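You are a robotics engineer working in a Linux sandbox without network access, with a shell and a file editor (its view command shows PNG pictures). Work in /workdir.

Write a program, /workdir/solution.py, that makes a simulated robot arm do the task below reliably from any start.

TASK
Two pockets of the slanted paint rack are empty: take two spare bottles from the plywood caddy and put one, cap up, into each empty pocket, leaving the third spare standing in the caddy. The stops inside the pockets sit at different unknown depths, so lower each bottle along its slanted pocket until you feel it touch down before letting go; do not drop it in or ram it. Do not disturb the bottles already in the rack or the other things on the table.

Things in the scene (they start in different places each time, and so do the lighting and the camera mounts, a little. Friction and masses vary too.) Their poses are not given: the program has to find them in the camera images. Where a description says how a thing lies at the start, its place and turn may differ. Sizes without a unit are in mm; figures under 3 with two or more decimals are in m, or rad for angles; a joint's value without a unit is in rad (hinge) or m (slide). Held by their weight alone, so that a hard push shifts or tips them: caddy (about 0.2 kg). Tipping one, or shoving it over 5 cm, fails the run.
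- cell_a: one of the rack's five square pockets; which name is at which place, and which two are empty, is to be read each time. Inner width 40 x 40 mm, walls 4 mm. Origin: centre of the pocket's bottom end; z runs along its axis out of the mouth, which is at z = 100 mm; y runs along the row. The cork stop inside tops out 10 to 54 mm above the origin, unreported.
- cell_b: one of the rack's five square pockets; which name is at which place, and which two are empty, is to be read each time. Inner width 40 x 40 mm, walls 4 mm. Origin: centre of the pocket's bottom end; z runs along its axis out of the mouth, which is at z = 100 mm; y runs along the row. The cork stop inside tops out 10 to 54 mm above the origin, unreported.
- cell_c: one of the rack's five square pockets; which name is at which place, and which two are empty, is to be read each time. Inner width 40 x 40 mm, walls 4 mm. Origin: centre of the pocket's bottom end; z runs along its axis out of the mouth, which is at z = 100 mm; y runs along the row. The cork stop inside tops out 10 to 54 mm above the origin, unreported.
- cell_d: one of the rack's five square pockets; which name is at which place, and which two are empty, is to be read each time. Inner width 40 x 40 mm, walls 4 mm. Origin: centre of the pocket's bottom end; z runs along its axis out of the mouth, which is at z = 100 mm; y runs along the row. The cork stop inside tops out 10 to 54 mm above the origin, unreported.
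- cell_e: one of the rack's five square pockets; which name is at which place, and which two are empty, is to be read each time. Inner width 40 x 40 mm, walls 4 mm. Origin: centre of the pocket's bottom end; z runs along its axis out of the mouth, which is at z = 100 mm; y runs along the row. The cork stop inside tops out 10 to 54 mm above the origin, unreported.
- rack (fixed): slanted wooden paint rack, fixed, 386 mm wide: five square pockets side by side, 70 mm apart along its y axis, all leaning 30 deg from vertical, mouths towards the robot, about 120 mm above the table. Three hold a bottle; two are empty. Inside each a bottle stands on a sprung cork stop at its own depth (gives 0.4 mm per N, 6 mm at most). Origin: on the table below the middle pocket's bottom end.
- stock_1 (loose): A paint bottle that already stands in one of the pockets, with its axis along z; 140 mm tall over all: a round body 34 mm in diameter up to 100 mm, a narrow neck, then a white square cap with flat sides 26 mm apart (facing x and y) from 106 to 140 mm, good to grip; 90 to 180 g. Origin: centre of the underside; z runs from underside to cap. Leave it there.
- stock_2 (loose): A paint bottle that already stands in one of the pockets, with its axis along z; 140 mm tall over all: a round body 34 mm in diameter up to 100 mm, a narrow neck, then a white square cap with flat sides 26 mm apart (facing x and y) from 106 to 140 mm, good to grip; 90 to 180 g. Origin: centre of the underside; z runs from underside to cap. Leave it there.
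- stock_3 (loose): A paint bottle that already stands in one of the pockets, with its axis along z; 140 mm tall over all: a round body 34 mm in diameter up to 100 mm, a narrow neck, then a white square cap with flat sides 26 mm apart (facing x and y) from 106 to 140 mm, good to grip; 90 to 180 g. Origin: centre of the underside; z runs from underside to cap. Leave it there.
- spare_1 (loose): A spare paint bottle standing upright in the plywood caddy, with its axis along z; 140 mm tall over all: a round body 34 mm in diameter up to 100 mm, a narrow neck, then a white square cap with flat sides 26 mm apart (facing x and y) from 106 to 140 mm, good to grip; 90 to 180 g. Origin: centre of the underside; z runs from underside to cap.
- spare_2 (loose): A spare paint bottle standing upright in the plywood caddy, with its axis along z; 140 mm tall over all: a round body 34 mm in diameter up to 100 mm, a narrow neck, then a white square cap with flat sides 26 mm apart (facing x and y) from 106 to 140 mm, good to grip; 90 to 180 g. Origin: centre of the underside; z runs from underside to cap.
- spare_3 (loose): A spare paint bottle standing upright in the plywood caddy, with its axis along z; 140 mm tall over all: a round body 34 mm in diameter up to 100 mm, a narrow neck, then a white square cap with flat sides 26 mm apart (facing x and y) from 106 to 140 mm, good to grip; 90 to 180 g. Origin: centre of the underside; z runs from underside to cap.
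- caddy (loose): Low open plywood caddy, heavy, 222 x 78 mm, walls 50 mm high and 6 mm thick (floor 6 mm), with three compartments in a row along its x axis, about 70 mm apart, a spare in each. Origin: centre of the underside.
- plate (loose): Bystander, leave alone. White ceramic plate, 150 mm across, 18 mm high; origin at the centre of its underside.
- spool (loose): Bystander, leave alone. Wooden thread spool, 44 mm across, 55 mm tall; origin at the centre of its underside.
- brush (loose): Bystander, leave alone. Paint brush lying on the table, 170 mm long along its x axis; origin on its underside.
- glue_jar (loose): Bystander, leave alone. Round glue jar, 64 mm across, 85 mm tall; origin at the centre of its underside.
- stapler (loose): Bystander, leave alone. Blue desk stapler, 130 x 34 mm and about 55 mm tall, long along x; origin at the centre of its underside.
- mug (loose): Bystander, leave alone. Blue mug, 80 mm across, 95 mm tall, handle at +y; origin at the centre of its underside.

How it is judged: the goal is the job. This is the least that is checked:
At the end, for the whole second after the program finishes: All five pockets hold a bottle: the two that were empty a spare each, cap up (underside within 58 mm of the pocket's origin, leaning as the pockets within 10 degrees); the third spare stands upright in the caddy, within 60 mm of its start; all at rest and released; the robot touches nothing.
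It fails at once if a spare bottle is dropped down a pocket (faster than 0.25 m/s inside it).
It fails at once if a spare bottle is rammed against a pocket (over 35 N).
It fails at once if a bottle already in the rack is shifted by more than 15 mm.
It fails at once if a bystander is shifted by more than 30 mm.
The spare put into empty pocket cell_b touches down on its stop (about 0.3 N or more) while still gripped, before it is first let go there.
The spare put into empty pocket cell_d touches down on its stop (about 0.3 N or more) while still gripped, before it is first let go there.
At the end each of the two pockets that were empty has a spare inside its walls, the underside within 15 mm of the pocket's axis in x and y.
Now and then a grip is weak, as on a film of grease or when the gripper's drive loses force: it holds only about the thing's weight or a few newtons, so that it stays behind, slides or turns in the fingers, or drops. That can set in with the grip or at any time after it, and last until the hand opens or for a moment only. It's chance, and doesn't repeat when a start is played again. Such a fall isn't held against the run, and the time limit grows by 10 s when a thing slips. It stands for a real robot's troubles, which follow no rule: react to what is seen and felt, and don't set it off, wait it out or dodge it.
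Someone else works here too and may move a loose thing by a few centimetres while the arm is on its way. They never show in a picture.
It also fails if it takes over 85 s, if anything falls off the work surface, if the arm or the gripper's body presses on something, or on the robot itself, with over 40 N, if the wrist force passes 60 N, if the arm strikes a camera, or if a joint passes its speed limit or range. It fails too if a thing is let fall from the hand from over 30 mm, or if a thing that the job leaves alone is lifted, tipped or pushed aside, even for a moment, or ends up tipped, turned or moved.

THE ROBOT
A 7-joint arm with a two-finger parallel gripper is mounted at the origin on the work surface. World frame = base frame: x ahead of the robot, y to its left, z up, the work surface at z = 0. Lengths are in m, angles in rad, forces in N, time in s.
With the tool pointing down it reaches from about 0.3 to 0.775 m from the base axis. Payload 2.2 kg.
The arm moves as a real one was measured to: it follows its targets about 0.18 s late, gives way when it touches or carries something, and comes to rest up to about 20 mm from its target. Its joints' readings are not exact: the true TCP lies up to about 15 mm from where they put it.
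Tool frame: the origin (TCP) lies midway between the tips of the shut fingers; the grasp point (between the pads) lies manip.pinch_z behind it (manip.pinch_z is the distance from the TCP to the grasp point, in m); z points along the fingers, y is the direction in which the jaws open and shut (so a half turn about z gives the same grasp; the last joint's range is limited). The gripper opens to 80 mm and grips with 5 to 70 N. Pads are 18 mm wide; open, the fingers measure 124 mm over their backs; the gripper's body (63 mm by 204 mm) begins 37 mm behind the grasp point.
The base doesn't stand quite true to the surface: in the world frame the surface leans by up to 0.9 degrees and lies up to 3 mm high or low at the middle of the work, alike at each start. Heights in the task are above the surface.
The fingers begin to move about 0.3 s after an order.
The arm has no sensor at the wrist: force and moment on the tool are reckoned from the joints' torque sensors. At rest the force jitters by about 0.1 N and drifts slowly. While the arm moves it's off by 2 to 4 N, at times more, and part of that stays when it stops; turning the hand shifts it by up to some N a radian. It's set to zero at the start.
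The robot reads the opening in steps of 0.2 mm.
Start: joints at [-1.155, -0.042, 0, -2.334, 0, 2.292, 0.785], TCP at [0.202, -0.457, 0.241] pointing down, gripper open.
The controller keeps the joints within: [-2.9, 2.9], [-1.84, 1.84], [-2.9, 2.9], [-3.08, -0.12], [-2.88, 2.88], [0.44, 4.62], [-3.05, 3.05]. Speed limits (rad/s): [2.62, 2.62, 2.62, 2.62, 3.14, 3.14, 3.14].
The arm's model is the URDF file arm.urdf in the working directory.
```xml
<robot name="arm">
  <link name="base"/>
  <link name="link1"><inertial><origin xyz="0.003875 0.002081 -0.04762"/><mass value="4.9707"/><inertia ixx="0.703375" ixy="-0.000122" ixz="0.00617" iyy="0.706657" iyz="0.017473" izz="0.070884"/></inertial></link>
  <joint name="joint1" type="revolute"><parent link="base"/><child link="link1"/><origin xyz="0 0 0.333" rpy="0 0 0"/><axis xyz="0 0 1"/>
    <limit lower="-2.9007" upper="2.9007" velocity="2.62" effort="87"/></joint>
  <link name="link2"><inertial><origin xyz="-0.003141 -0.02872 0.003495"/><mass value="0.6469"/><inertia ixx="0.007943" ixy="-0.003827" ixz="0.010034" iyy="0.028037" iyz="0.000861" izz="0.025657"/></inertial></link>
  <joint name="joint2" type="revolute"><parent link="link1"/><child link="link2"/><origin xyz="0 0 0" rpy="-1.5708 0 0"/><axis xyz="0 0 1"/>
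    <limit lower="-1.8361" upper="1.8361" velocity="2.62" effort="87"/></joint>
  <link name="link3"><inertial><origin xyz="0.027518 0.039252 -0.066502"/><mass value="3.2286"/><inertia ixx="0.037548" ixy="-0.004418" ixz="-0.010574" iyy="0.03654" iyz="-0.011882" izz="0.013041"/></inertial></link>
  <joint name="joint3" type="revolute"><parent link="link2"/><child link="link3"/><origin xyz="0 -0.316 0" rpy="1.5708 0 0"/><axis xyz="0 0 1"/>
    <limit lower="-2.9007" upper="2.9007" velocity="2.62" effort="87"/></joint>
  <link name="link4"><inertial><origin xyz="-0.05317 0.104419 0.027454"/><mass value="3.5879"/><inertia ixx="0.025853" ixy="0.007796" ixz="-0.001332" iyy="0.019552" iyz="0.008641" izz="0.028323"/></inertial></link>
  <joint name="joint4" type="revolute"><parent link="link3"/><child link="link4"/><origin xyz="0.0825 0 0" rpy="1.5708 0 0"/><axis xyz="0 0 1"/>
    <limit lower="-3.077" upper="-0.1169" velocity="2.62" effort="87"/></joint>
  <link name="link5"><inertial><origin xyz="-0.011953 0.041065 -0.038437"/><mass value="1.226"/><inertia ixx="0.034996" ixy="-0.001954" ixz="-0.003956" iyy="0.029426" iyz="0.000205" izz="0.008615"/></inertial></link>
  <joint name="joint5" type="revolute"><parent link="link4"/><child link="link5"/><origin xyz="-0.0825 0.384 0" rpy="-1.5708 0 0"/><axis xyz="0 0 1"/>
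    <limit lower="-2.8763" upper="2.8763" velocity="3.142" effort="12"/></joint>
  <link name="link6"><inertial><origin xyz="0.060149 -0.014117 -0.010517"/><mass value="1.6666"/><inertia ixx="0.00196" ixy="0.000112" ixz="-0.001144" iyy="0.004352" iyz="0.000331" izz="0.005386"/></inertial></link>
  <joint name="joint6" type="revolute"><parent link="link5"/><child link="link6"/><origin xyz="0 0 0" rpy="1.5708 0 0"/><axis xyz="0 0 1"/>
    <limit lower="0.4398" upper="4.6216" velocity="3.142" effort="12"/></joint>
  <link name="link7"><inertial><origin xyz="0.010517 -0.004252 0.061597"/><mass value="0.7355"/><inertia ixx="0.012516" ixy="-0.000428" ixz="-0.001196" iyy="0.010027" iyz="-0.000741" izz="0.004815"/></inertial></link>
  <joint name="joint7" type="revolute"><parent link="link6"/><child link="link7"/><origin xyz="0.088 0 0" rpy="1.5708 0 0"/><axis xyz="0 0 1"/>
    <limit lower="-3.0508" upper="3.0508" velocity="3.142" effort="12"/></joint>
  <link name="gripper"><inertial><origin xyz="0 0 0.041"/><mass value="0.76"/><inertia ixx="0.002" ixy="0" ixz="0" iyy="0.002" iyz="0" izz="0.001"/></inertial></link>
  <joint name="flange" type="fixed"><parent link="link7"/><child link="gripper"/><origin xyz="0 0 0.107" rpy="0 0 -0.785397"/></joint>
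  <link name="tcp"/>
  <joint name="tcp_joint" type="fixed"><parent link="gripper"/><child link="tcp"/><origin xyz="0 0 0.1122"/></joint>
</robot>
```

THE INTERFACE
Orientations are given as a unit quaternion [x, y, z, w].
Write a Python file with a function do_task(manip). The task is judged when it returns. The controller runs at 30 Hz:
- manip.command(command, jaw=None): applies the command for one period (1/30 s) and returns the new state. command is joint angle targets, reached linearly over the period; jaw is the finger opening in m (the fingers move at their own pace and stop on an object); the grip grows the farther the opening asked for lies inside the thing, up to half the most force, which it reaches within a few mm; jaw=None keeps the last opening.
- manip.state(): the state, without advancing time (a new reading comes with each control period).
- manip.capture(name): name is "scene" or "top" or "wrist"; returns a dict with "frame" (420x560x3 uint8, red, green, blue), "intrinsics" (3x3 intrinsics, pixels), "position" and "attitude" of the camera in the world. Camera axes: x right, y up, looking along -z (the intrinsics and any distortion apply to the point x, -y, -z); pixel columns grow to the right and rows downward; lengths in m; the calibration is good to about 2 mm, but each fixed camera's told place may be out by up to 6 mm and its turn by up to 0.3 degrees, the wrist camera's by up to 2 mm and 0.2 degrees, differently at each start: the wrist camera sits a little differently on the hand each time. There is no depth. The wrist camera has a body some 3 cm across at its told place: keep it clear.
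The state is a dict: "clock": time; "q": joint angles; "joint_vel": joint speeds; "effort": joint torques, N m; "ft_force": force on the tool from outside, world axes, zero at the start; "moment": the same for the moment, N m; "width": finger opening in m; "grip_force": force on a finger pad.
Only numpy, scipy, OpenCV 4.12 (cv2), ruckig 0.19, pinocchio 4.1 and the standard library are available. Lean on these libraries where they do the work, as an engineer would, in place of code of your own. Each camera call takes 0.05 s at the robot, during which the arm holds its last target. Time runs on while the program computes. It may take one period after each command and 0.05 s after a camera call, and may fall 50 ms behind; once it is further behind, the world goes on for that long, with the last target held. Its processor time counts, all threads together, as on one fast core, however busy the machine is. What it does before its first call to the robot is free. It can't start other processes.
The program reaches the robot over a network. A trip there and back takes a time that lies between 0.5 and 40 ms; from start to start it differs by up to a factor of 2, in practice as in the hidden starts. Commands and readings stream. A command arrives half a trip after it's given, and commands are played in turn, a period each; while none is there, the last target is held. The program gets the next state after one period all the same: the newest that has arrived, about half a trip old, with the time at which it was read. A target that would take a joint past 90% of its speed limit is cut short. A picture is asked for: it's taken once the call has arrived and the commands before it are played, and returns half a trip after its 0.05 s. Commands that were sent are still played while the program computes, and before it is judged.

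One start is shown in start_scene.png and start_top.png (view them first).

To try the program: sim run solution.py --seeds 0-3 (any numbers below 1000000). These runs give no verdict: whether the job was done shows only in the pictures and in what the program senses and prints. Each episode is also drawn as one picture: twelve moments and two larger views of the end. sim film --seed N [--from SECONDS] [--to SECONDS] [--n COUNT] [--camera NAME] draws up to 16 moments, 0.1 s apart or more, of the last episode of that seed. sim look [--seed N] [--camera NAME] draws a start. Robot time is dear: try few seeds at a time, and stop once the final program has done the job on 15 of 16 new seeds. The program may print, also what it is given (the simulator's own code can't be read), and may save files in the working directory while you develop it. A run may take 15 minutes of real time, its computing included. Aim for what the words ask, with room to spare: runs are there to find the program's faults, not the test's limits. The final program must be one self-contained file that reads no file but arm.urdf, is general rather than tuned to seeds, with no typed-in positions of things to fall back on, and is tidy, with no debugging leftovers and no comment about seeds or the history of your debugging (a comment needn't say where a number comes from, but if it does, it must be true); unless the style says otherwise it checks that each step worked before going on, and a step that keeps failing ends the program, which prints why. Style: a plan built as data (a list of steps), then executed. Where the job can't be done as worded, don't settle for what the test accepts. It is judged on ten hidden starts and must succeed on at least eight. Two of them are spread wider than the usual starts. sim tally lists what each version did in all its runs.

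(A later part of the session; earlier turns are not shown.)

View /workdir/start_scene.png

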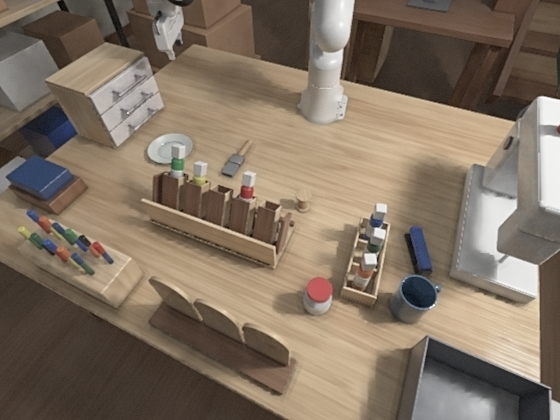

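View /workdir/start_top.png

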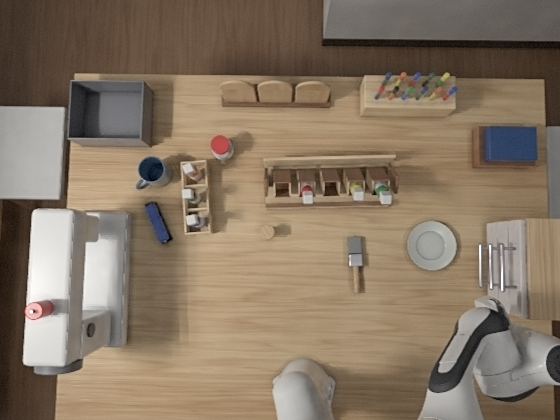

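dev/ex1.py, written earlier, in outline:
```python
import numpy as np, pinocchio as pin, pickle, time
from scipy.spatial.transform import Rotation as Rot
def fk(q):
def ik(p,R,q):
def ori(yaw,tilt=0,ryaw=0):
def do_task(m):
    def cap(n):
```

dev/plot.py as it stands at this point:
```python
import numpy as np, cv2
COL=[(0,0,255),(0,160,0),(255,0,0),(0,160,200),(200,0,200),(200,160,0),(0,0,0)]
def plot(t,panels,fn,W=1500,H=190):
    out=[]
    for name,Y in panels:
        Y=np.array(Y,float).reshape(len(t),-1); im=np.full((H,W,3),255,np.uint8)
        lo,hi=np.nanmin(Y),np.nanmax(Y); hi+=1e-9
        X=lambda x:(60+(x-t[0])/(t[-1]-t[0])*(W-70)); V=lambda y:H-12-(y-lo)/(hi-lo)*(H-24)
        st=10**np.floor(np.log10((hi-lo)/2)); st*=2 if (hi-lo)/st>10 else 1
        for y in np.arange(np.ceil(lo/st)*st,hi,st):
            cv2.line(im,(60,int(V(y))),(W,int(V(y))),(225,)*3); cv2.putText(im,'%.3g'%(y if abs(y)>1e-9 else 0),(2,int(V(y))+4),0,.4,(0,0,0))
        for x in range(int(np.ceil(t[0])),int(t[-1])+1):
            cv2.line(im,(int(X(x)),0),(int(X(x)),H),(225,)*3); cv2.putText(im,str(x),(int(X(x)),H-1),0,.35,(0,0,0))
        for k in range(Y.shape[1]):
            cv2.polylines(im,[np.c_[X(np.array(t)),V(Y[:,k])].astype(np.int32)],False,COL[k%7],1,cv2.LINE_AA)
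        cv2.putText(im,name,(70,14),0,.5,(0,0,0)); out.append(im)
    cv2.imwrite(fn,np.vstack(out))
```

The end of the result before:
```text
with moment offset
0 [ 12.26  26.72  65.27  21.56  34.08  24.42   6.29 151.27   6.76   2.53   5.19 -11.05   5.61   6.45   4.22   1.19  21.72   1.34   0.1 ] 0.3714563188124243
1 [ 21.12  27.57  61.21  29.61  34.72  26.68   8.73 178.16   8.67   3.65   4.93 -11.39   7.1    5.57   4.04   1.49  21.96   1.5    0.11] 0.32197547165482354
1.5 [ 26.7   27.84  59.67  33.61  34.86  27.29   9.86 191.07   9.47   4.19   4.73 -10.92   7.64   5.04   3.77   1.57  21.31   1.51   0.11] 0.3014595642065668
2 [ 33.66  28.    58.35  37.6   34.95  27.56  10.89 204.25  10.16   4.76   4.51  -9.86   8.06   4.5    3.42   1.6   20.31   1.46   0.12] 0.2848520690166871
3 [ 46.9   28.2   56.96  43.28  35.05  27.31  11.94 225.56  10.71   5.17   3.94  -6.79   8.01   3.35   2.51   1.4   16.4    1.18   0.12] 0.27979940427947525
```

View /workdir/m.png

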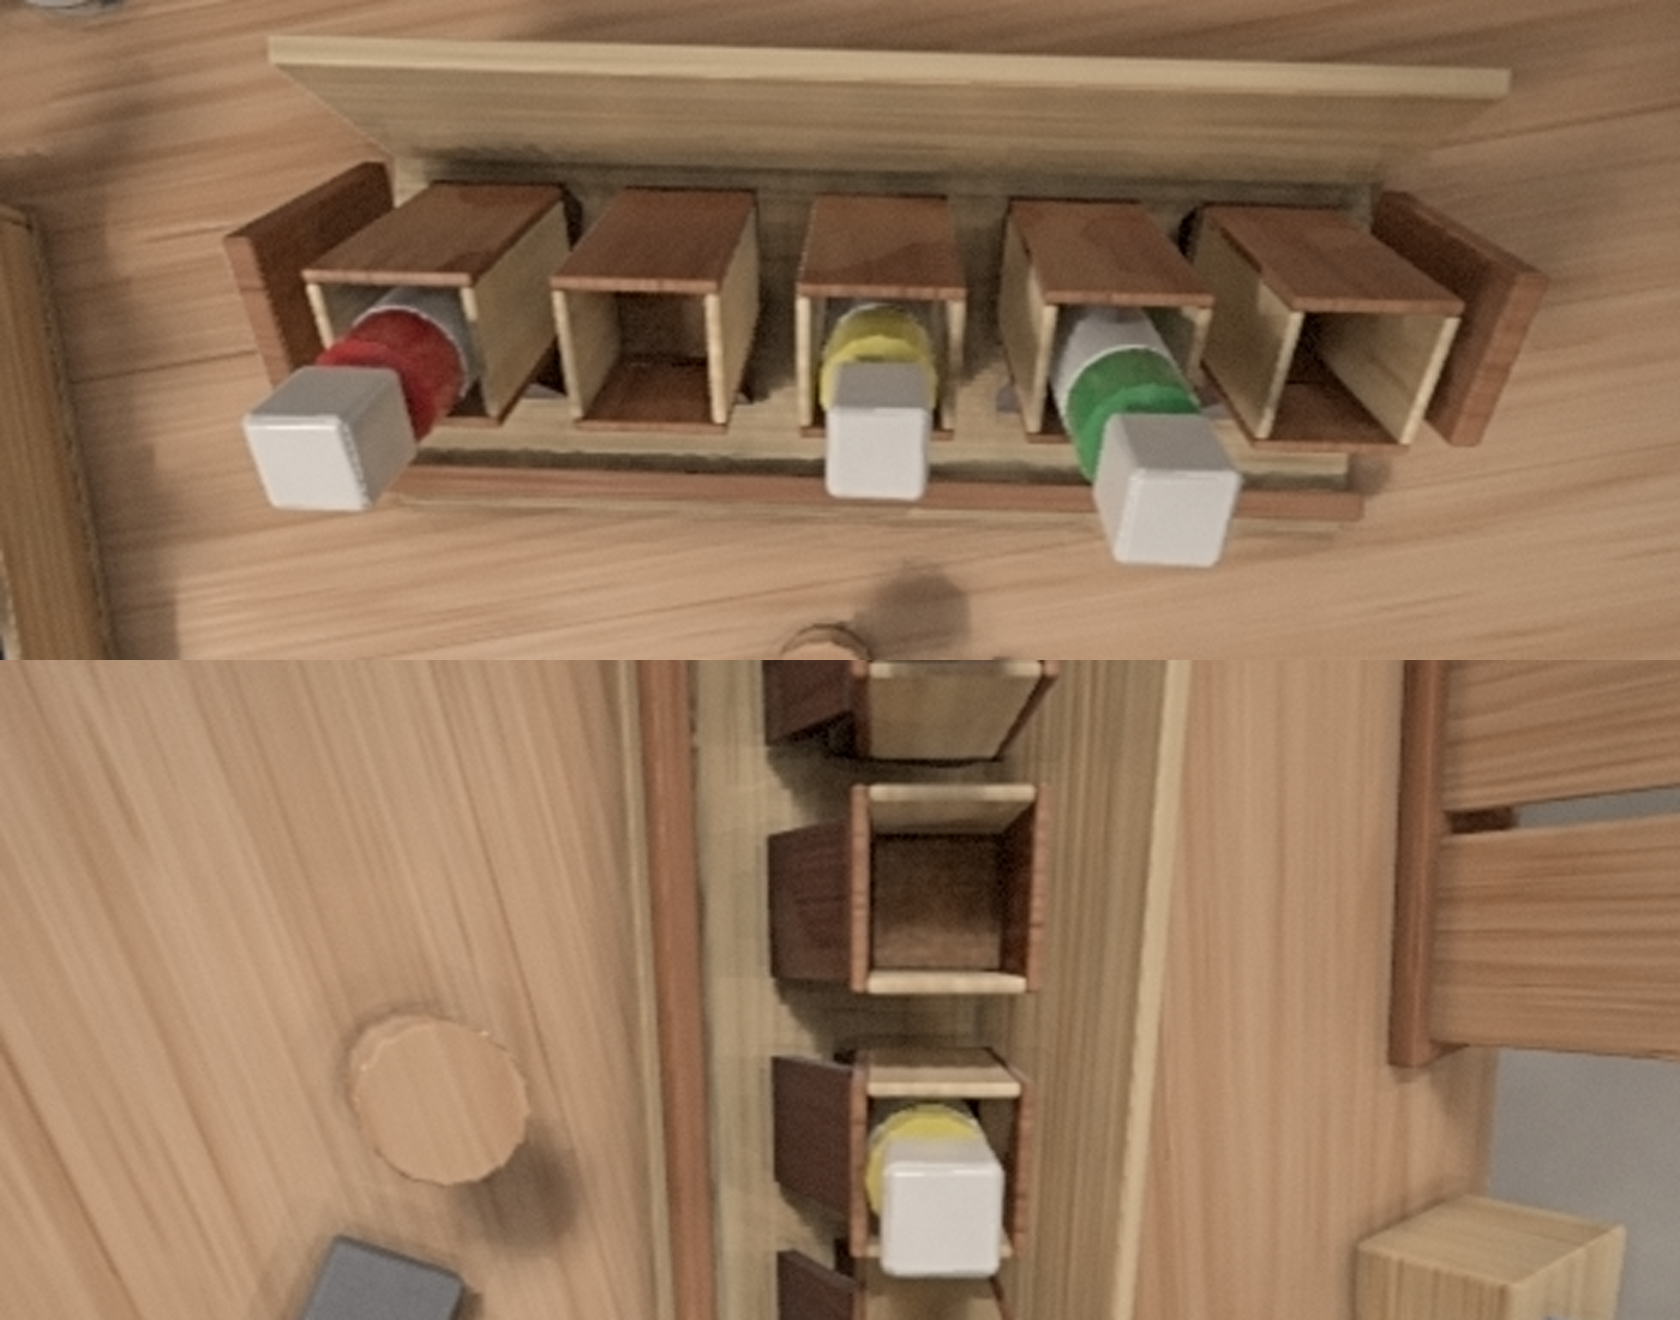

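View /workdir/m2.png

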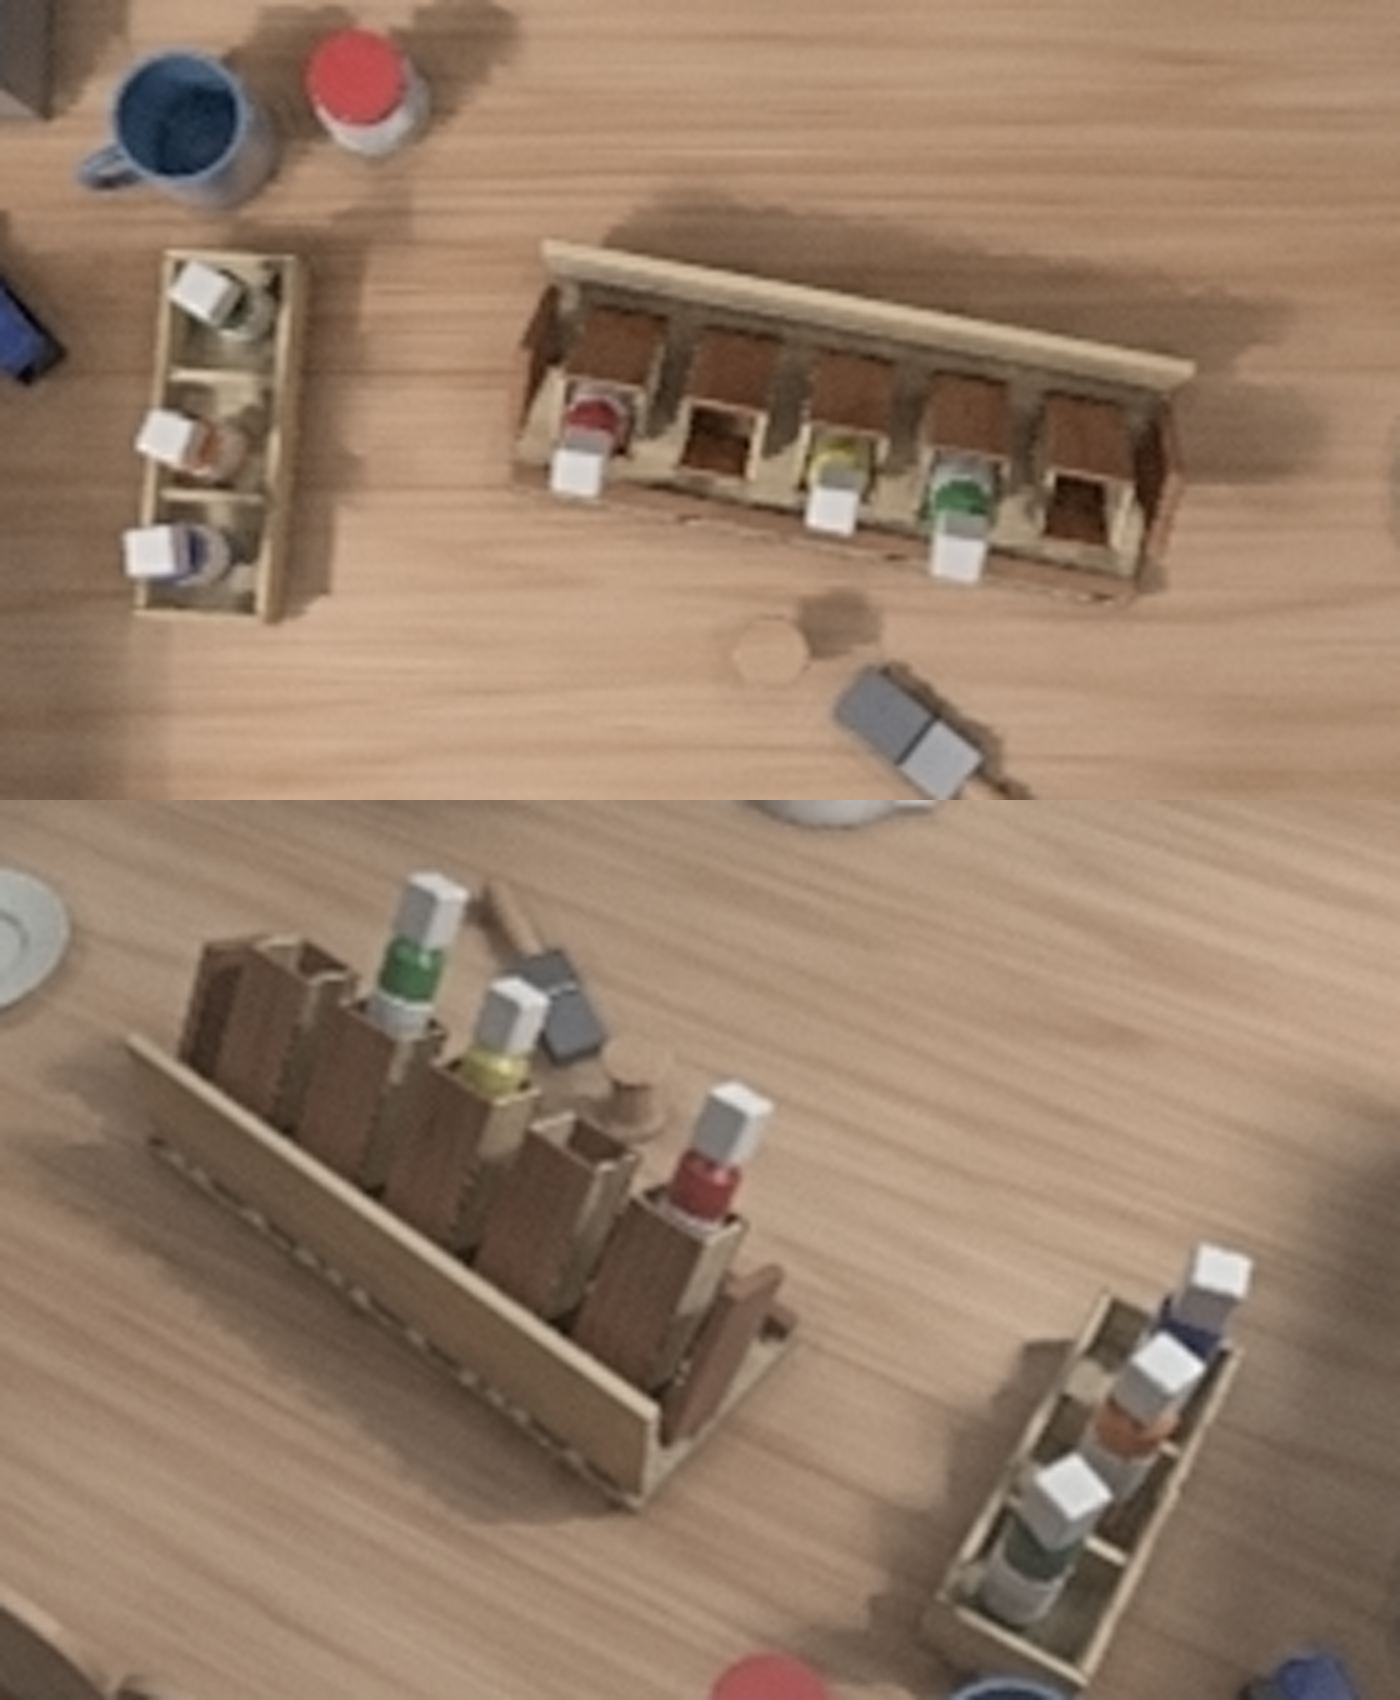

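```bash
cd /workdir; cat > dev/plant.py <<'E'
import numpy as np, pinocchio as pin
M=pin.buildModelFromUrdf('arm.urdf'); D=M.createData(); F=M.getFrameId('tcp'); FL=M.getFrameId('gripper')
class Plant:
    def __init__(s,q,fr=(.7,1.1,.7,1.1,.8,.5,.55),kx=400,arm=.2,delay=1,ks=1,ds=1):
        s.q=np.array(q,float); s.v=np.zeros(7); s.c=s.q.copy(); s.fr=np.array(fr); s.kx=kx; s.arm=arm; s.t=0; s.f=np.zeros(7)
        s.queue=[s.q.copy()]*delay; s.load=np.zeros(3); s.ks=ks; s.ds=ds; s.pinch_z=.0088; s.ext=None; s.F=np.zeros(3)
    def state(s): return dict(clock=s.t,q=s.q.copy(),joint_vel=s.v.copy(),ft_force=s.F.copy(),width=.026,grip_force=35,moment=np.zeros(3))
    def command(s,c,jaw=None):
        s.queue.append(np.array(c)); c=s.queue.pop(0); n=5; h=1/30/n
        for i in range(n):
            ci=s.c+(c-s.c)*(i+1)/n
            J=pin.computeFrameJacobian(M,D,s.q,FL,pin.LOCAL_WORLD_ALIGNED).copy()
            Jt=pin.computeFrameJacobian(M,D,s.q,F,pin.LOCAL_WORLD_ALIGNED).copy()
            K=s.ks*(np.diag([40,30,50,25,35,25,10])+J.T@np.diag([s.kx]*3+[15]*3)@J)
            B=s.ds*(np.diag([4,6,5,5,3,2,1])+J.T@np.diag([37]*3+[2]*3)@J)
            H=pin.crba(M,D,s.q); H=np.triu(H)+np.triu(H,1).T+s.arm*np.eye(7)
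            s.F=s.load+(s.ext(s.q) if s.ext else 0)
            A=np.linalg.inv(H+h*B); v0=A@(H@s.v+h*(K@(ci-s.q)+Jt[:3].T@s.F))
            v=v0+h*A@s.f
            for it in range(6):
                for j in range(7):
                    f=min(max(s.f[j]-v[j]/(h*A[j,j]),-s.fr[j]),s.fr[j]); v+=h*A[:,j]*(f-s.f[j]); s.f[j]=f
            s.v=v; s.q=s.q+h*v
        s.c=c; s.t+=1/30; return s.state()
if __name__=='__main__':
    import pickle; from scipy.optimize import least_squares
    log,p=pickle.load(open('data/ex1.pkl','rb'))
    qc=np.array([l[0] for l in log]); q=np.array([l[1]['q'] for l in log])
    segs=[(0,235),(420,len(q))]
    def res(x,d):
        r=[]
        for a,b in segs:
            P=Plant(q[a],x[:7],x[7]*400,x[8],d,x[9],x[10]); P.c=qc[a].copy(); P.queue=[qc[a]]*d
            r+= [P.command(qc[i])['q']-q[i] for i in range(a,b)]
        return np.ravel(r)
    for d in(1,2):
        o=least_squares(res,[.7,1.1,.7,1.1,.8,.5,.55,1,.2,1,1],args=(d,),diff_step=.02,max_nfev=8,loss='soft_l1',f_scale=.005)
        print(d,o.x.round(2),np.std(o.fun.reshape(-1,7),0).round(4))
E
OMP_NUM_THREADS=1 python3 dev/plant.py
cat > dev/reach.py <<'E'
import sys; sys.path.insert(0,'dev')
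from ex1 import *
lo=np.array([-2.9,-1.84,-2.9,-3.08,-2.88,.44,-3.05]);hi=np.array([2.9,1.84,2.9,-.12,2.88,4.62,3.05])
def ik(p,R,q,q3,n=60):
    q=q.copy()
    for i in range(n):
        T=fk(q); e=np.r_[p-T[:3,3],pin.log3(R@T[:3,:3].T)]
        J=pin.computeFrameJacobian(M,D,q,F,pin.LOCAL_WORLD_ALIGNED)
        Ji=J.T@np.linalg.inv(J@J.T+1e-5*np.eye(6))
        g=np.zeros(7); g[4]=(q3-q[4])*.5; g[2]=-.15*q[2]; g[3]=4*max(0,-2.75-q[3])
        d=Ji@e+.5*(np.eye(7)-Ji@J)@g
        q+=d*min(1,.2/np.abs(d).max())
    return q,np.abs(e).max()
np.set_printoptions(suppress=True,precision=2,linewidth=160)
for q3 in (0,.8,-.8):
  print(q3)
  for x,y,ry in[(.5,0,0),(.42,0,0),(.42,.1,.3),(.42,-.2,-.3),(.6,-.2,.3),(.6,.15,-.3),(.38,0,0)]:
    R=ori(np.radians(110),np.radians(30),ry); q=QN.copy(); o=[]
    for h in(.23,.14,.03):
        q,e=ik(np.array([x,y,.12])-R[:,2]*h,R,q,q3); o.append(q)
    print(x,y,ry,*o)
E
python3 dev/reach.py
```

```text
1 [0.76 0.92 0.64 0.98 0.8  0.43 0.57 1.05 0.23 0.84 1.36] [0.0058 0.007  0.0024 0.0057 0.0031 0.0053 0.0036]
2 [0.67 0.79 0.55 0.76 0.7  0.38 0.44 0.93 0.1  0.78 1.04] [0.0026 0.0046 0.002  0.0038 0.0013 0.0056 0.0023]
0
0.5 0 0 [ 0.   -0.78 -0.   -2.96 -0.    2.7  -1.13] [-0.   -0.38  0.   -2.92 -0.    3.06 -1.13] [ 0.    0.1  -0.   -2.76  0.    3.39 -1.13]
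0.42 0 0 [ 0.   -1.23 -0.   -3.14 -0.01  2.44 -1.13] [-0.   -0.73 -0.   -3.16 -0.    2.95 -1.13] [ 0.   -0.05 -0.   -3.    0.    3.47 -1.13]
0.42 0.1 0.3 [ 0.23 -1.15 -0.05 -3.12  0.01  2.49 -1.25] [ 0.27 -0.67 -0.07 -3.12  0.02  2.98 -1.26] [ 0.25 -0.03 -0.11 -2.96 -0.24  3.46 -1.04]
0.42 -0.2 -0.3 [-0.43 -0.94 -0.12 -3.03  0.03  2.6  -1.38] [-0.31 -0.52 -0.2  -3.02  0.05  3.02 -1.39] [ 1.33 -0.15 -1.77 -2.86  0.23  3.41 -1.55]
0.6 -0.2 0.3 [ 0.24 -0.22 -0.74 -2.38  0.41  2.55 -2.25] [-0.56  0.06  0.13 -2.32  0.78  2.66 -2.51] [-1.18  0.51  0.81 -2.25  0.06  3.   -2.01]
0.6 0.15 -0.3 [-0.23 -0.29  0.64 -2.47 -0.33  2.62 -0.16] [ 0.28  0.01  0.04 -2.39 -0.8   2.72  0.18] [ 1.11  0.47 -0.81 -2.32 -0.04  3.06 -0.36]
0.38 0 0 [ 0.01 -1.53 -0.01 -3.22 -0.01  2.22 -1.13] [ 0.   -1.   -0.   -3.28 -0.    2.8  -1.13] [ 0.   -0.14 -0.   -3.12  0.    3.5  -1.13]
0.8
0.5 0 0 [-0.49 -0.88  0.59 -2.9   0.81  2.53 -1.69] [-0.35 -0.4   0.52 -2.87  0.79  2.99 -1.7 ] [ 0.91  0.2  -0.7  -2.48  1.87  3.14 -2.75]
0.42 0 0 [-0.62 -1.45  0.69 -3.07  1.    2.07 -1.8 ] [-0.33 -0.78  0.62 -3.08  1.01  2.79 -1.78] [ 1.41 -0.16 -1.25 -2.96  0.64  3.51 -1.67]
0.42 0.1 0.3 [-0.37 -1.31  0.63 -3.04  0.97  2.16 -1.89] [-0.07 -0.7   0.53 -3.05  0.99  2.83 -1.89] [ 0.8   0.02 -0.41 -2.56  2.47  3.2  -3.53]
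0.42 -0.2 -0.3 [-0.98 -1.03  0.52 -2.97  0.89  2.37 -1.96] [-0.68 -0.51  0.37 -2.95  0.91  2.91 -1.99] [ 0.06  0.06 -0.32 -2.56  2.    3.14 -3.09]
0.6 -0.2 0.3 [-0.51 -0.16 -0.01 -2.36  0.64  2.48 -2.41] [-0.42  0.06  0.   -2.32  0.79  2.66 -2.52] [-0.54  0.37  0.22 -2.18  0.91  2.85 -2.62]
0.6 0.15 -0.3 [-0.89 -0.79  1.28 -2.44  0.71  2.51 -0.89] [-1.22 -0.71  1.63 -2.39  0.83  2.71 -0.99] [-1.66 -0.8   2.06 -2.21  1.1   2.85 -1.2 ]
0.38 0 0 [-0.83 -1.89  0.72 -3.12  1.1   1.61 -1.9 ] [-0.34 -1.09  0.72 -3.2   1.08  2.56 -1.76] [-0.97 -0.5   1.34 -2.88  2.    2.86 -2.62]
-0.8
0.5 0 0 [ 0.5  -0.88 -0.59 -2.9  -0.81  2.53 -0.58] [ 0.35 -0.4  -0.52 -2.87 -0.79  2.99 -0.57] [-0.91  0.2   0.7  -2.48 -1.87  3.14  0.48]
0.42 0 0 [ 0.63 -1.46 -0.69 -3.06 -1.01  2.05 -0.46] [ 0.33 -0.78 -0.62 -3.08 -1.01  2.79 -0.49] [-1.41 -0.16  1.25 -2.96 -0.64  3.51 -0.6 ]
0.42 0.1 0.3 [ 0.81 -1.37 -0.72 -3.04 -0.97  2.16 -0.59] [ 0.59 -0.73 -0.67 -3.05 -0.97  2.84 -0.6 ] [-0.13 -0.03  0.26 -2.96 -0.29  3.46 -1.  ]
0.42 -0.2 -0.3 [ 0.09 -1.14 -0.73 -2.97 -0.88  2.37 -0.77] [ 0.   -0.58 -0.73 -2.96 -0.86  2.93 -0.76] [-0.42  0.06 -0.23 -2.81 -0.69  3.44 -0.77]
0.6 -0.2 0.3 [ 0.92 -0.87 -1.36 -2.35 -0.76  2.42 -1.43] [ 1.2  -0.82 -1.66 -2.31 -0.88  2.61 -1.35] [ 1.57 -0.9  -2.01 -2.15 -1.09  2.76 -1.19]
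0.6 0.15 -0.3 [ 0.54 -0.23 -0.12 -2.45 -0.66  2.53  0.07] [ 0.34  0.01 -0.02 -2.39 -0.8   2.72  0.18] [ 0.51  0.34 -0.29 -2.24 -0.94  2.93  0.31]
0.38 0 0 [ 0.89 -1.93 -0.74 -3.11 -1.13  1.55 -0.35] [ 0.34 -1.09 -0.72 -3.2  -1.08  2.56 -0.51] [ 0.97 -0.5  -1.34 -2.88 -2.    2.86  0.36]
```

```bash
cd /workdir; cat > dev/p1_head.py <<'E'
"""Move two spare paint bottles from the caddy into the empty pockets of the slanted rack.

The job is a list of steps (see make_plan) run by execute().  The fixed cameras find the rack
and the caddy roughly; the wrist camera then measures each cap, each pocket and the bottle in
the fingers, all relative to the hand, so that errors in the joint readings drop out.
"""
import itertools
from collections import deque
from dataclasses import dataclass, field
from typing import Callable

import cv2
import numpy as np
import pinocchio as pin
import ruckig
from scipy import ndimage
from scipy.spatial.transform import Rotation

cv2.setNumThreads(1)

# Things (m, rad).
PITCH = 0.070               # between pockets, and between the caddy's compartments
LEAN = np.radians(30)
POCKET_DEPTH = 0.100
POCKET_INNER = 0.020        # half widths
POCKET_OUTER = 0.024
MOUTH_HEIGHT = 0.120
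STOP_RANGE = (0.010, 0.054)
STOP_GIVE = 0.0004          # m per N
BOTTLE_HEIGHT = 0.140
BODY_HEIGHT = 0.100
BODY_RADIUS = 0.017
CAP_BOTTOM = 0.106
CAP_HALF = 0.013
CADDY_FLOOR = 0.006

DT = 1 / 30
UP = np.array([0.0, 0.0, 1.0])


class StepFailed(Exception):
    """A step did not do what it should; the plan says where to go on from."""


# ---------------------------------------------------------------- geometry

def pose(position=(0, 0, 0), rotvec=(0, 0, 0)):
    T = np.eye(4)
    T[:3, :3] = pin.exp3(np.asarray(rotvec, float))
    T[:3, 3] = position
    return T


def shift(x=0.0, y=0.0, z=0.0):
    return pose((x, y, z))


def turn(x=0.0, y=0.0, z=0.0):
    return pose(rotvec=(x, y, z))


def apply(T, points):
    return np.asarray(points) @ T[:3, :3].T + T[:3, 3]


def heading(vector):
    return np.arctan2(vector[1], vector[0])


def wrap(angle, period=2 * np.pi):
    return (angle + period / 2) % period - period / 2


def angle_between(a, b):
    return np.arctan2(np.linalg.norm(np.cross(a, b)), a @ b)


inv = np.linalg.inv
FLIP = turn(x=np.pi)        # from a frame with z up to a tool frame with z down


E
cat > dev/p2_arm.py <<'E'
# ---------------------------------------------------------------- the arm

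class Kinematics:
    LOWER = np.array([-2.9, -1.84, -2.9, -3.08, -2.88, 0.44, -3.05])
    UPPER = np.array([2.9, 1.84, 2.9, -0.12, 2.88, 4.62, 3.05])
    MARGIN = 0.12

    def __init__(self):
        self.model = pin.buildModelFromUrdf("arm.urdf")
        self.data = self.model.createData()
        self.tcp = self.model.getFrameId("tcp")
        self.flange = self.model.getFrameId("gripper")

    def forward(self, q):
        pin.framesForwardKinematics(self.model, self.data, q)
        return self.data.oMf[self.tcp].homogeneous

    def jacobian(self, q, frame):
        return pin.computeFrameJacobian(self.model, self.data, q, frame, pin.LOCAL_WORLD_ALIGNED)

    def error(self, q, T):
        now = self.forward(q)
        return np.r_[T[:3, 3] - now[:3, 3], 0.3 * pin.log3(T[:3, :3] @ now[:3, :3].T)]

    def inverse(self, T, q, rounds=3):
        """Joints near q that put the tool at T, kept away from the ends of their ranges."""
        for _ in range(rounds):
            J = self.jacobian(q, self.tcp) * np.array([1, 1, 1, 0.3, 0.3, 0.3])[:, None]
            excess = np.clip(q, self.LOWER + self.MARGIN, self.UPPER - self.MARGIN) - q
            barrier = 50 * excess ** 2
            step = np.linalg.solve(J.T @ J + np.diag(2e-5 + barrier),
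                                   J.T @ self.error(q, T) + 0.5 * barrier * excess)
            largest = np.abs(step).max()
            q = q + step * min(1.0, 0.25 / (largest + 1e-9))
            if largest < 1e-5:
                break
        return q

    def posture(self, poses, start):
        """Joints for poses[0] from which the tool can go on through the others most easily."""
        bearing = heading(poses[0][:3, 3])
        seeds = [start]
        for swivel, roll in ((0, 0), (0.6, 0.9), (-0.6, -0.9), (0.4, 1.7), (-0.4, -1.7)):
            spin = bearing - heading(poses[0][:3, 0]) + np.pi / 4 - roll
            seeds.append(np.array([bearing - swivel, -0.3, swivel, -2.4, roll, 2.4, wrap(spin)]))
        best, best_cost = None, np.inf
        for seed in seeds:
            path = [self.inverse(poses[0], seed, 25)]
            miss = np.linalg.norm(self.error(path[0], poses[0]))
            for T in poses[1:]:
                path.append(self.inverse(T, path[-1], 6))
                miss = max(miss, np.linalg.norm(self.error(path[-1], T)))
            path = np.array(path)
            room = np.minimum(path - self.LOWER, self.UPPER - path).min()
            cost = (0.3 * np.linalg.norm(path[0] - start) + 0.3 * abs(path[0, 2])
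                    + 4 * np.sum(np.diff(path, axis=0) ** 2) + 6 * max(0, 0.25 - room))
            if miss < 0.002 and room > 0.05 and cost < best_cost:
                best, best_cost = path[0], cost
        if best is None:
            raise StepFailed("the pose is out of reach")
        return best


def profile(distance, speed, acceleration):
    """Fractions of a jerk-limited move from rest to rest, one per control period."""
    if distance < 1e-5:
        return [1.0]
    request, trajectory = ruckig.InputParameter(1), ruckig.Trajectory(1)
    request.target_position = [distance]
    request.max_velocity = [speed]
    request.max_acceleration = [acceleration]
    request.max_jerk = [5 * acceleration]
    ruckig.Ruckig(1).calculate(request, trajectory)
    periods = int(np.ceil(trajectory.duration / DT))
    times = np.linspace(0, trajectory.duration, periods + 1)[1:]
    return [trajectory.at_time(t)[0][0] / distance for t in times]


class Arm:
    """Makes the soft, sticky arm follow a joint reference closely."""

    # Spring, damper and friction model, fitted to the arm's logged tracking.
    JOINT_SPRING = np.diag([31.0, 23, 39, 20, 27, 20, 8])
    HAND_SPRING = np.diag([290.0] * 3 + [12] * 3)
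    JOINT_DAMPER = np.diag([4.0, 6, 5, 5, 3, 2, 1])
    HAND_DAMPER = np.diag([37.0] * 3 + [2] * 3)
    FRICTION = np.array([0.67, 0.79, 0.55, 0.76, 0.70, 0.38, 0.44])
    DELAY = 3               # periods from giving a reference to seeing it in the readings

    def __init__(self, manip, kinematics):
        self.manip, self.kin = manip, kinematics
        self.state = manip.state()
        self.references = deque([np.array(self.state["q"])] * 6, maxlen=6)
        self.forces = deque([np.array(self.state["ft_force"])], maxlen=30)
        self.trim = np.zeros(7)     # integral of the tracking error
        self.yielding = False       # in contact the arm is left soft
        self.jaw = None
        self.watch = None           # called each period; may raise StepFailed

    @property
    def reference(self):
        return self.references[-1]

    @property
    def goal(self):
        return self.kin.forward(self.reference)

    @property
    def tool(self):
        return self.kin.forward(np.array(self.state["q"]))

    def force(self, periods=3):
        return np.mean(list(self.forces)[-periods:], axis=0)

    def tick(self, q):
        refs, kin = self.references, self.kin
        refs.append(q)
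        speed = (refs[-1] - refs[-2]) / DT
        acceleration = (refs[-1] - refs[-2] - refs[-3] + refs[-4]) / (2 * DT ** 2)
        error = refs[-1 - self.DELAY] - self.state["q"]
        if self.yielding:
            error = np.zeros(7)
        self.trim = np.clip(self.trim + 2.0 * DT * np.clip(error, -0.01, 0.01), -0.08, 0.08)
        J = kin.jacobian(q, kin.flange)
        gravity = pin.computeGeneralizedGravity(kin.model, kin.data, q).copy()
        torque = (pin.rnea(kin.model, kin.data, q, speed, acceleration) - gravity
                  + (self.JOINT_DAMPER + J.T @ self.HAND_DAMPER @ J) @ speed
                  + 0.8 * self.FRICTION * np.tanh((speed + 5 * error) / 0.012))
        lead = np.linalg.solve(self.JOINT_SPRING + J.T @ self.HAND_SPRING @ J, torque)
        target = np.clip(q + lead + self.trim + 0.5 * error, kin.LOWER + 0.01, kin.UPPER - 0.01)
        self.state = self.manip.command(target, self.jaw)
        self.forces.append(np.array(self.state["ft_force"]))
        if self.watch:
            self.watch()

    def hold(self, seconds):
        for _ in range(round(seconds / DT)):
            self.tick(self.reference)

    def track(self, T):
        self.tick(self.kin.inverse(T, self.reference))

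    def settle(self, tolerance=0.001, patience=1.0):
        """Waits until the tool stands still, at its goal if that can be had in time."""
        self.hold(self.DELAY * DT)
        for _ in range(round(patience / DT)):
            miss = np.linalg.norm(self.kin.error(np.array(self.state["q"]), self.goal))
            if miss < tolerance and np.abs(self.state["joint_vel"]).max() < 0.02:
                break
            self.tick(self.reference)

    def swing(self, q, speed=1.2, acceleration=2.2):
        """Moves along a straight line in joint space."""
        start = self.reference
        span = np.abs((q - start) * [1.2, 1.4, 1.2, 1.2, 1, 1, 0.8]).max()
        for s in profile(span, speed, acceleration):
            self.tick(start + s * (q - start))

    def glide(self, T, speed=0.25, acceleration=0.6, until=None):
        """Moves the tool along a straight line; returns True if until() ended it early."""
        start = self.goal
        travel = T[:3, 3] - start[:3, 3]
        twist = pin.log3(start[:3, :3].T @ T[:3, :3])
        span = max(np.linalg.norm(travel), 0.2 * np.linalg.norm(twist))
        for s in profile(span, speed, acceleration):
            self.track(shift(*(s * travel)) @ start @ pose(rotvec=s * twist))
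            if until and until():
                return True
        return False


E
cat dev/p1_head.py dev/p2_arm.py > dev/lib.py
cat > dev/tune.py <<'E'
import sys,time; sys.path.insert(0,'dev')
from lib import *; from plant import Plant; from plot import plot
np.set_printoptions(suppress=True,precision=2,linewidth=160)
kin=Kinematics()
def pocket(x,y,ry): return shift(x,y,.12)@turn(z=ry)@turn(y=-LEAN)
def hand(P,h): return P@shift(z=h+.118)@turn(z=np.radians(110))@FLIP
qc=kin.inverse(shift(.45,.33,.35)@FLIP,np.array([.6,0,0,-2,0,2,1.4]),30)
for x,y,ry in[(.5,0,0),(.45,0,0),(.42,0,0),(.42,.1,.3),(.42,-.2,-.3),(.6,-.2,.3),(.6,.15,-.3),(.38,0,0),(.38,-.15,0),(.68,-.2,0)]:
    P=pocket(x,y,ry); ps=[shift(z=d)@hand(P,.02) for d in(.1,.066,.033)]+[hand(P,h) for h in np.linspace(.02,-.095,5)]
    t=time.process_time()
    try: q=kin.posture(ps,qc)
    except StepFailed: print(x,y,ry,'fail'); continue
    t=time.process_time()-t; q1=q
    for T in ps: q1=kin.inverse(T,q1,10)
    print(x,y,ry,q,q1,round(t,3),'minz',min(apply(kin.forward(qc+s*(q-qc)),[0,0,.118])[2] for s in np.linspace(0,1,20)).round(3))
pan=[]
for delay,fs,ks in[(2,1,.78),(1,.7,.9),(3,1.3,.7),(3,.7,.9)]:
    pl=Plant(qc,np.array([0.67,0.79,0.55,0.76,0.7,0.38,0.44])*fs,372,.1,delay,ks,1.04); pl.load=np.array([0,0,-1.5])
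    a=Arm(pl,kin); L=[]
    a.watch=lambda:L.append(np.r_[pl.t,(a.tool[:3,3]+.118*a.tool[:3,2]-apply(kin.forward(a.references[-1-delay]),[0,0,.118]))*1e3])
    P=pocket(.5,-.05,.1); ps=[shift(z=d)@hand(P,.02) for d in(.1,.066,.033)]+[hand(P,h) for h in np.linspace(.02,-.095,5)]
    a.swing(kin.posture(ps,qc)); a.glide(ps[3]); a.hold(1.5); a.glide(shift(.004,-.003,0)@ps[3]); a.hold(1); a.glide(hand(P,-.01),.03); a.yielding=True; a.glide(hand(P,-.09),.03);a.hold(1)
    L=np.array(L); pan.append((str((delay,fs,ks)),np.clip(L[:,1:],-8,8)))
plot(L[:,0],pan,'m.png',H=250)
E
OMP_NUM_THREADS=1 python3 dev/tune.py
```

View /workdir/m.png

```text
0.5 0 0 [ 0.01 -0.62 -0.01 -2.8  -0.01  2.71 -1.13] [-0.01  0.13  0.01 -2.75  0.01  3.4  -1.14] 0.008 minz 0.232
0.45 0 0 [-0.58 -0.97  0.62 -2.87  0.85  2.41 -1.72] [-1.71 -0.2   1.94 -2.59  2.1   3.09 -2.93] 0.009 minz 0.232
0.42 0 0 fail
0.42 0.1 0.3 [ 0.79 -1.08 -0.64 -2.91 -0.83  2.36 -0.65] [ 1.47 -1.25 -1.65 -2.79 -2.    2.22 -0.1 ] 0.009 minz 0.232
0.42 -0.2 -0.3 [ 0.16 -0.93 -0.71 -2.83 -0.79  2.47 -0.78] [ 0.11  0.14 -0.8  -2.76 -0.92  3.5  -0.53] 0.008 minz 0.232
0.6 -0.2 0.3 [-0.25 -0.09 -0.2  -2.25  0.56  2.48 -2.28] [-0.23  0.38 -0.09 -2.14  1.09  2.77 -2.73] 0.009 minz 0.228
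0.6 0.15 -0.3 [ 0.51 -0.15 -0.14 -2.32 -0.59  2.51 -0.05] [ 0.44  0.35 -0.23 -2.22 -0.99  2.92  0.35] 0.007 minz 0.229
0.38 0 0 fail
0.38 -0.15 0 fail
0.68 -0.2 0 [-0.25  0.06 -0.08 -2.12  0.36  2.65 -1.74] [-0.3   0.54  0.06 -1.97  0.66  2.98 -2.03] 0.007 minz 0.226
```

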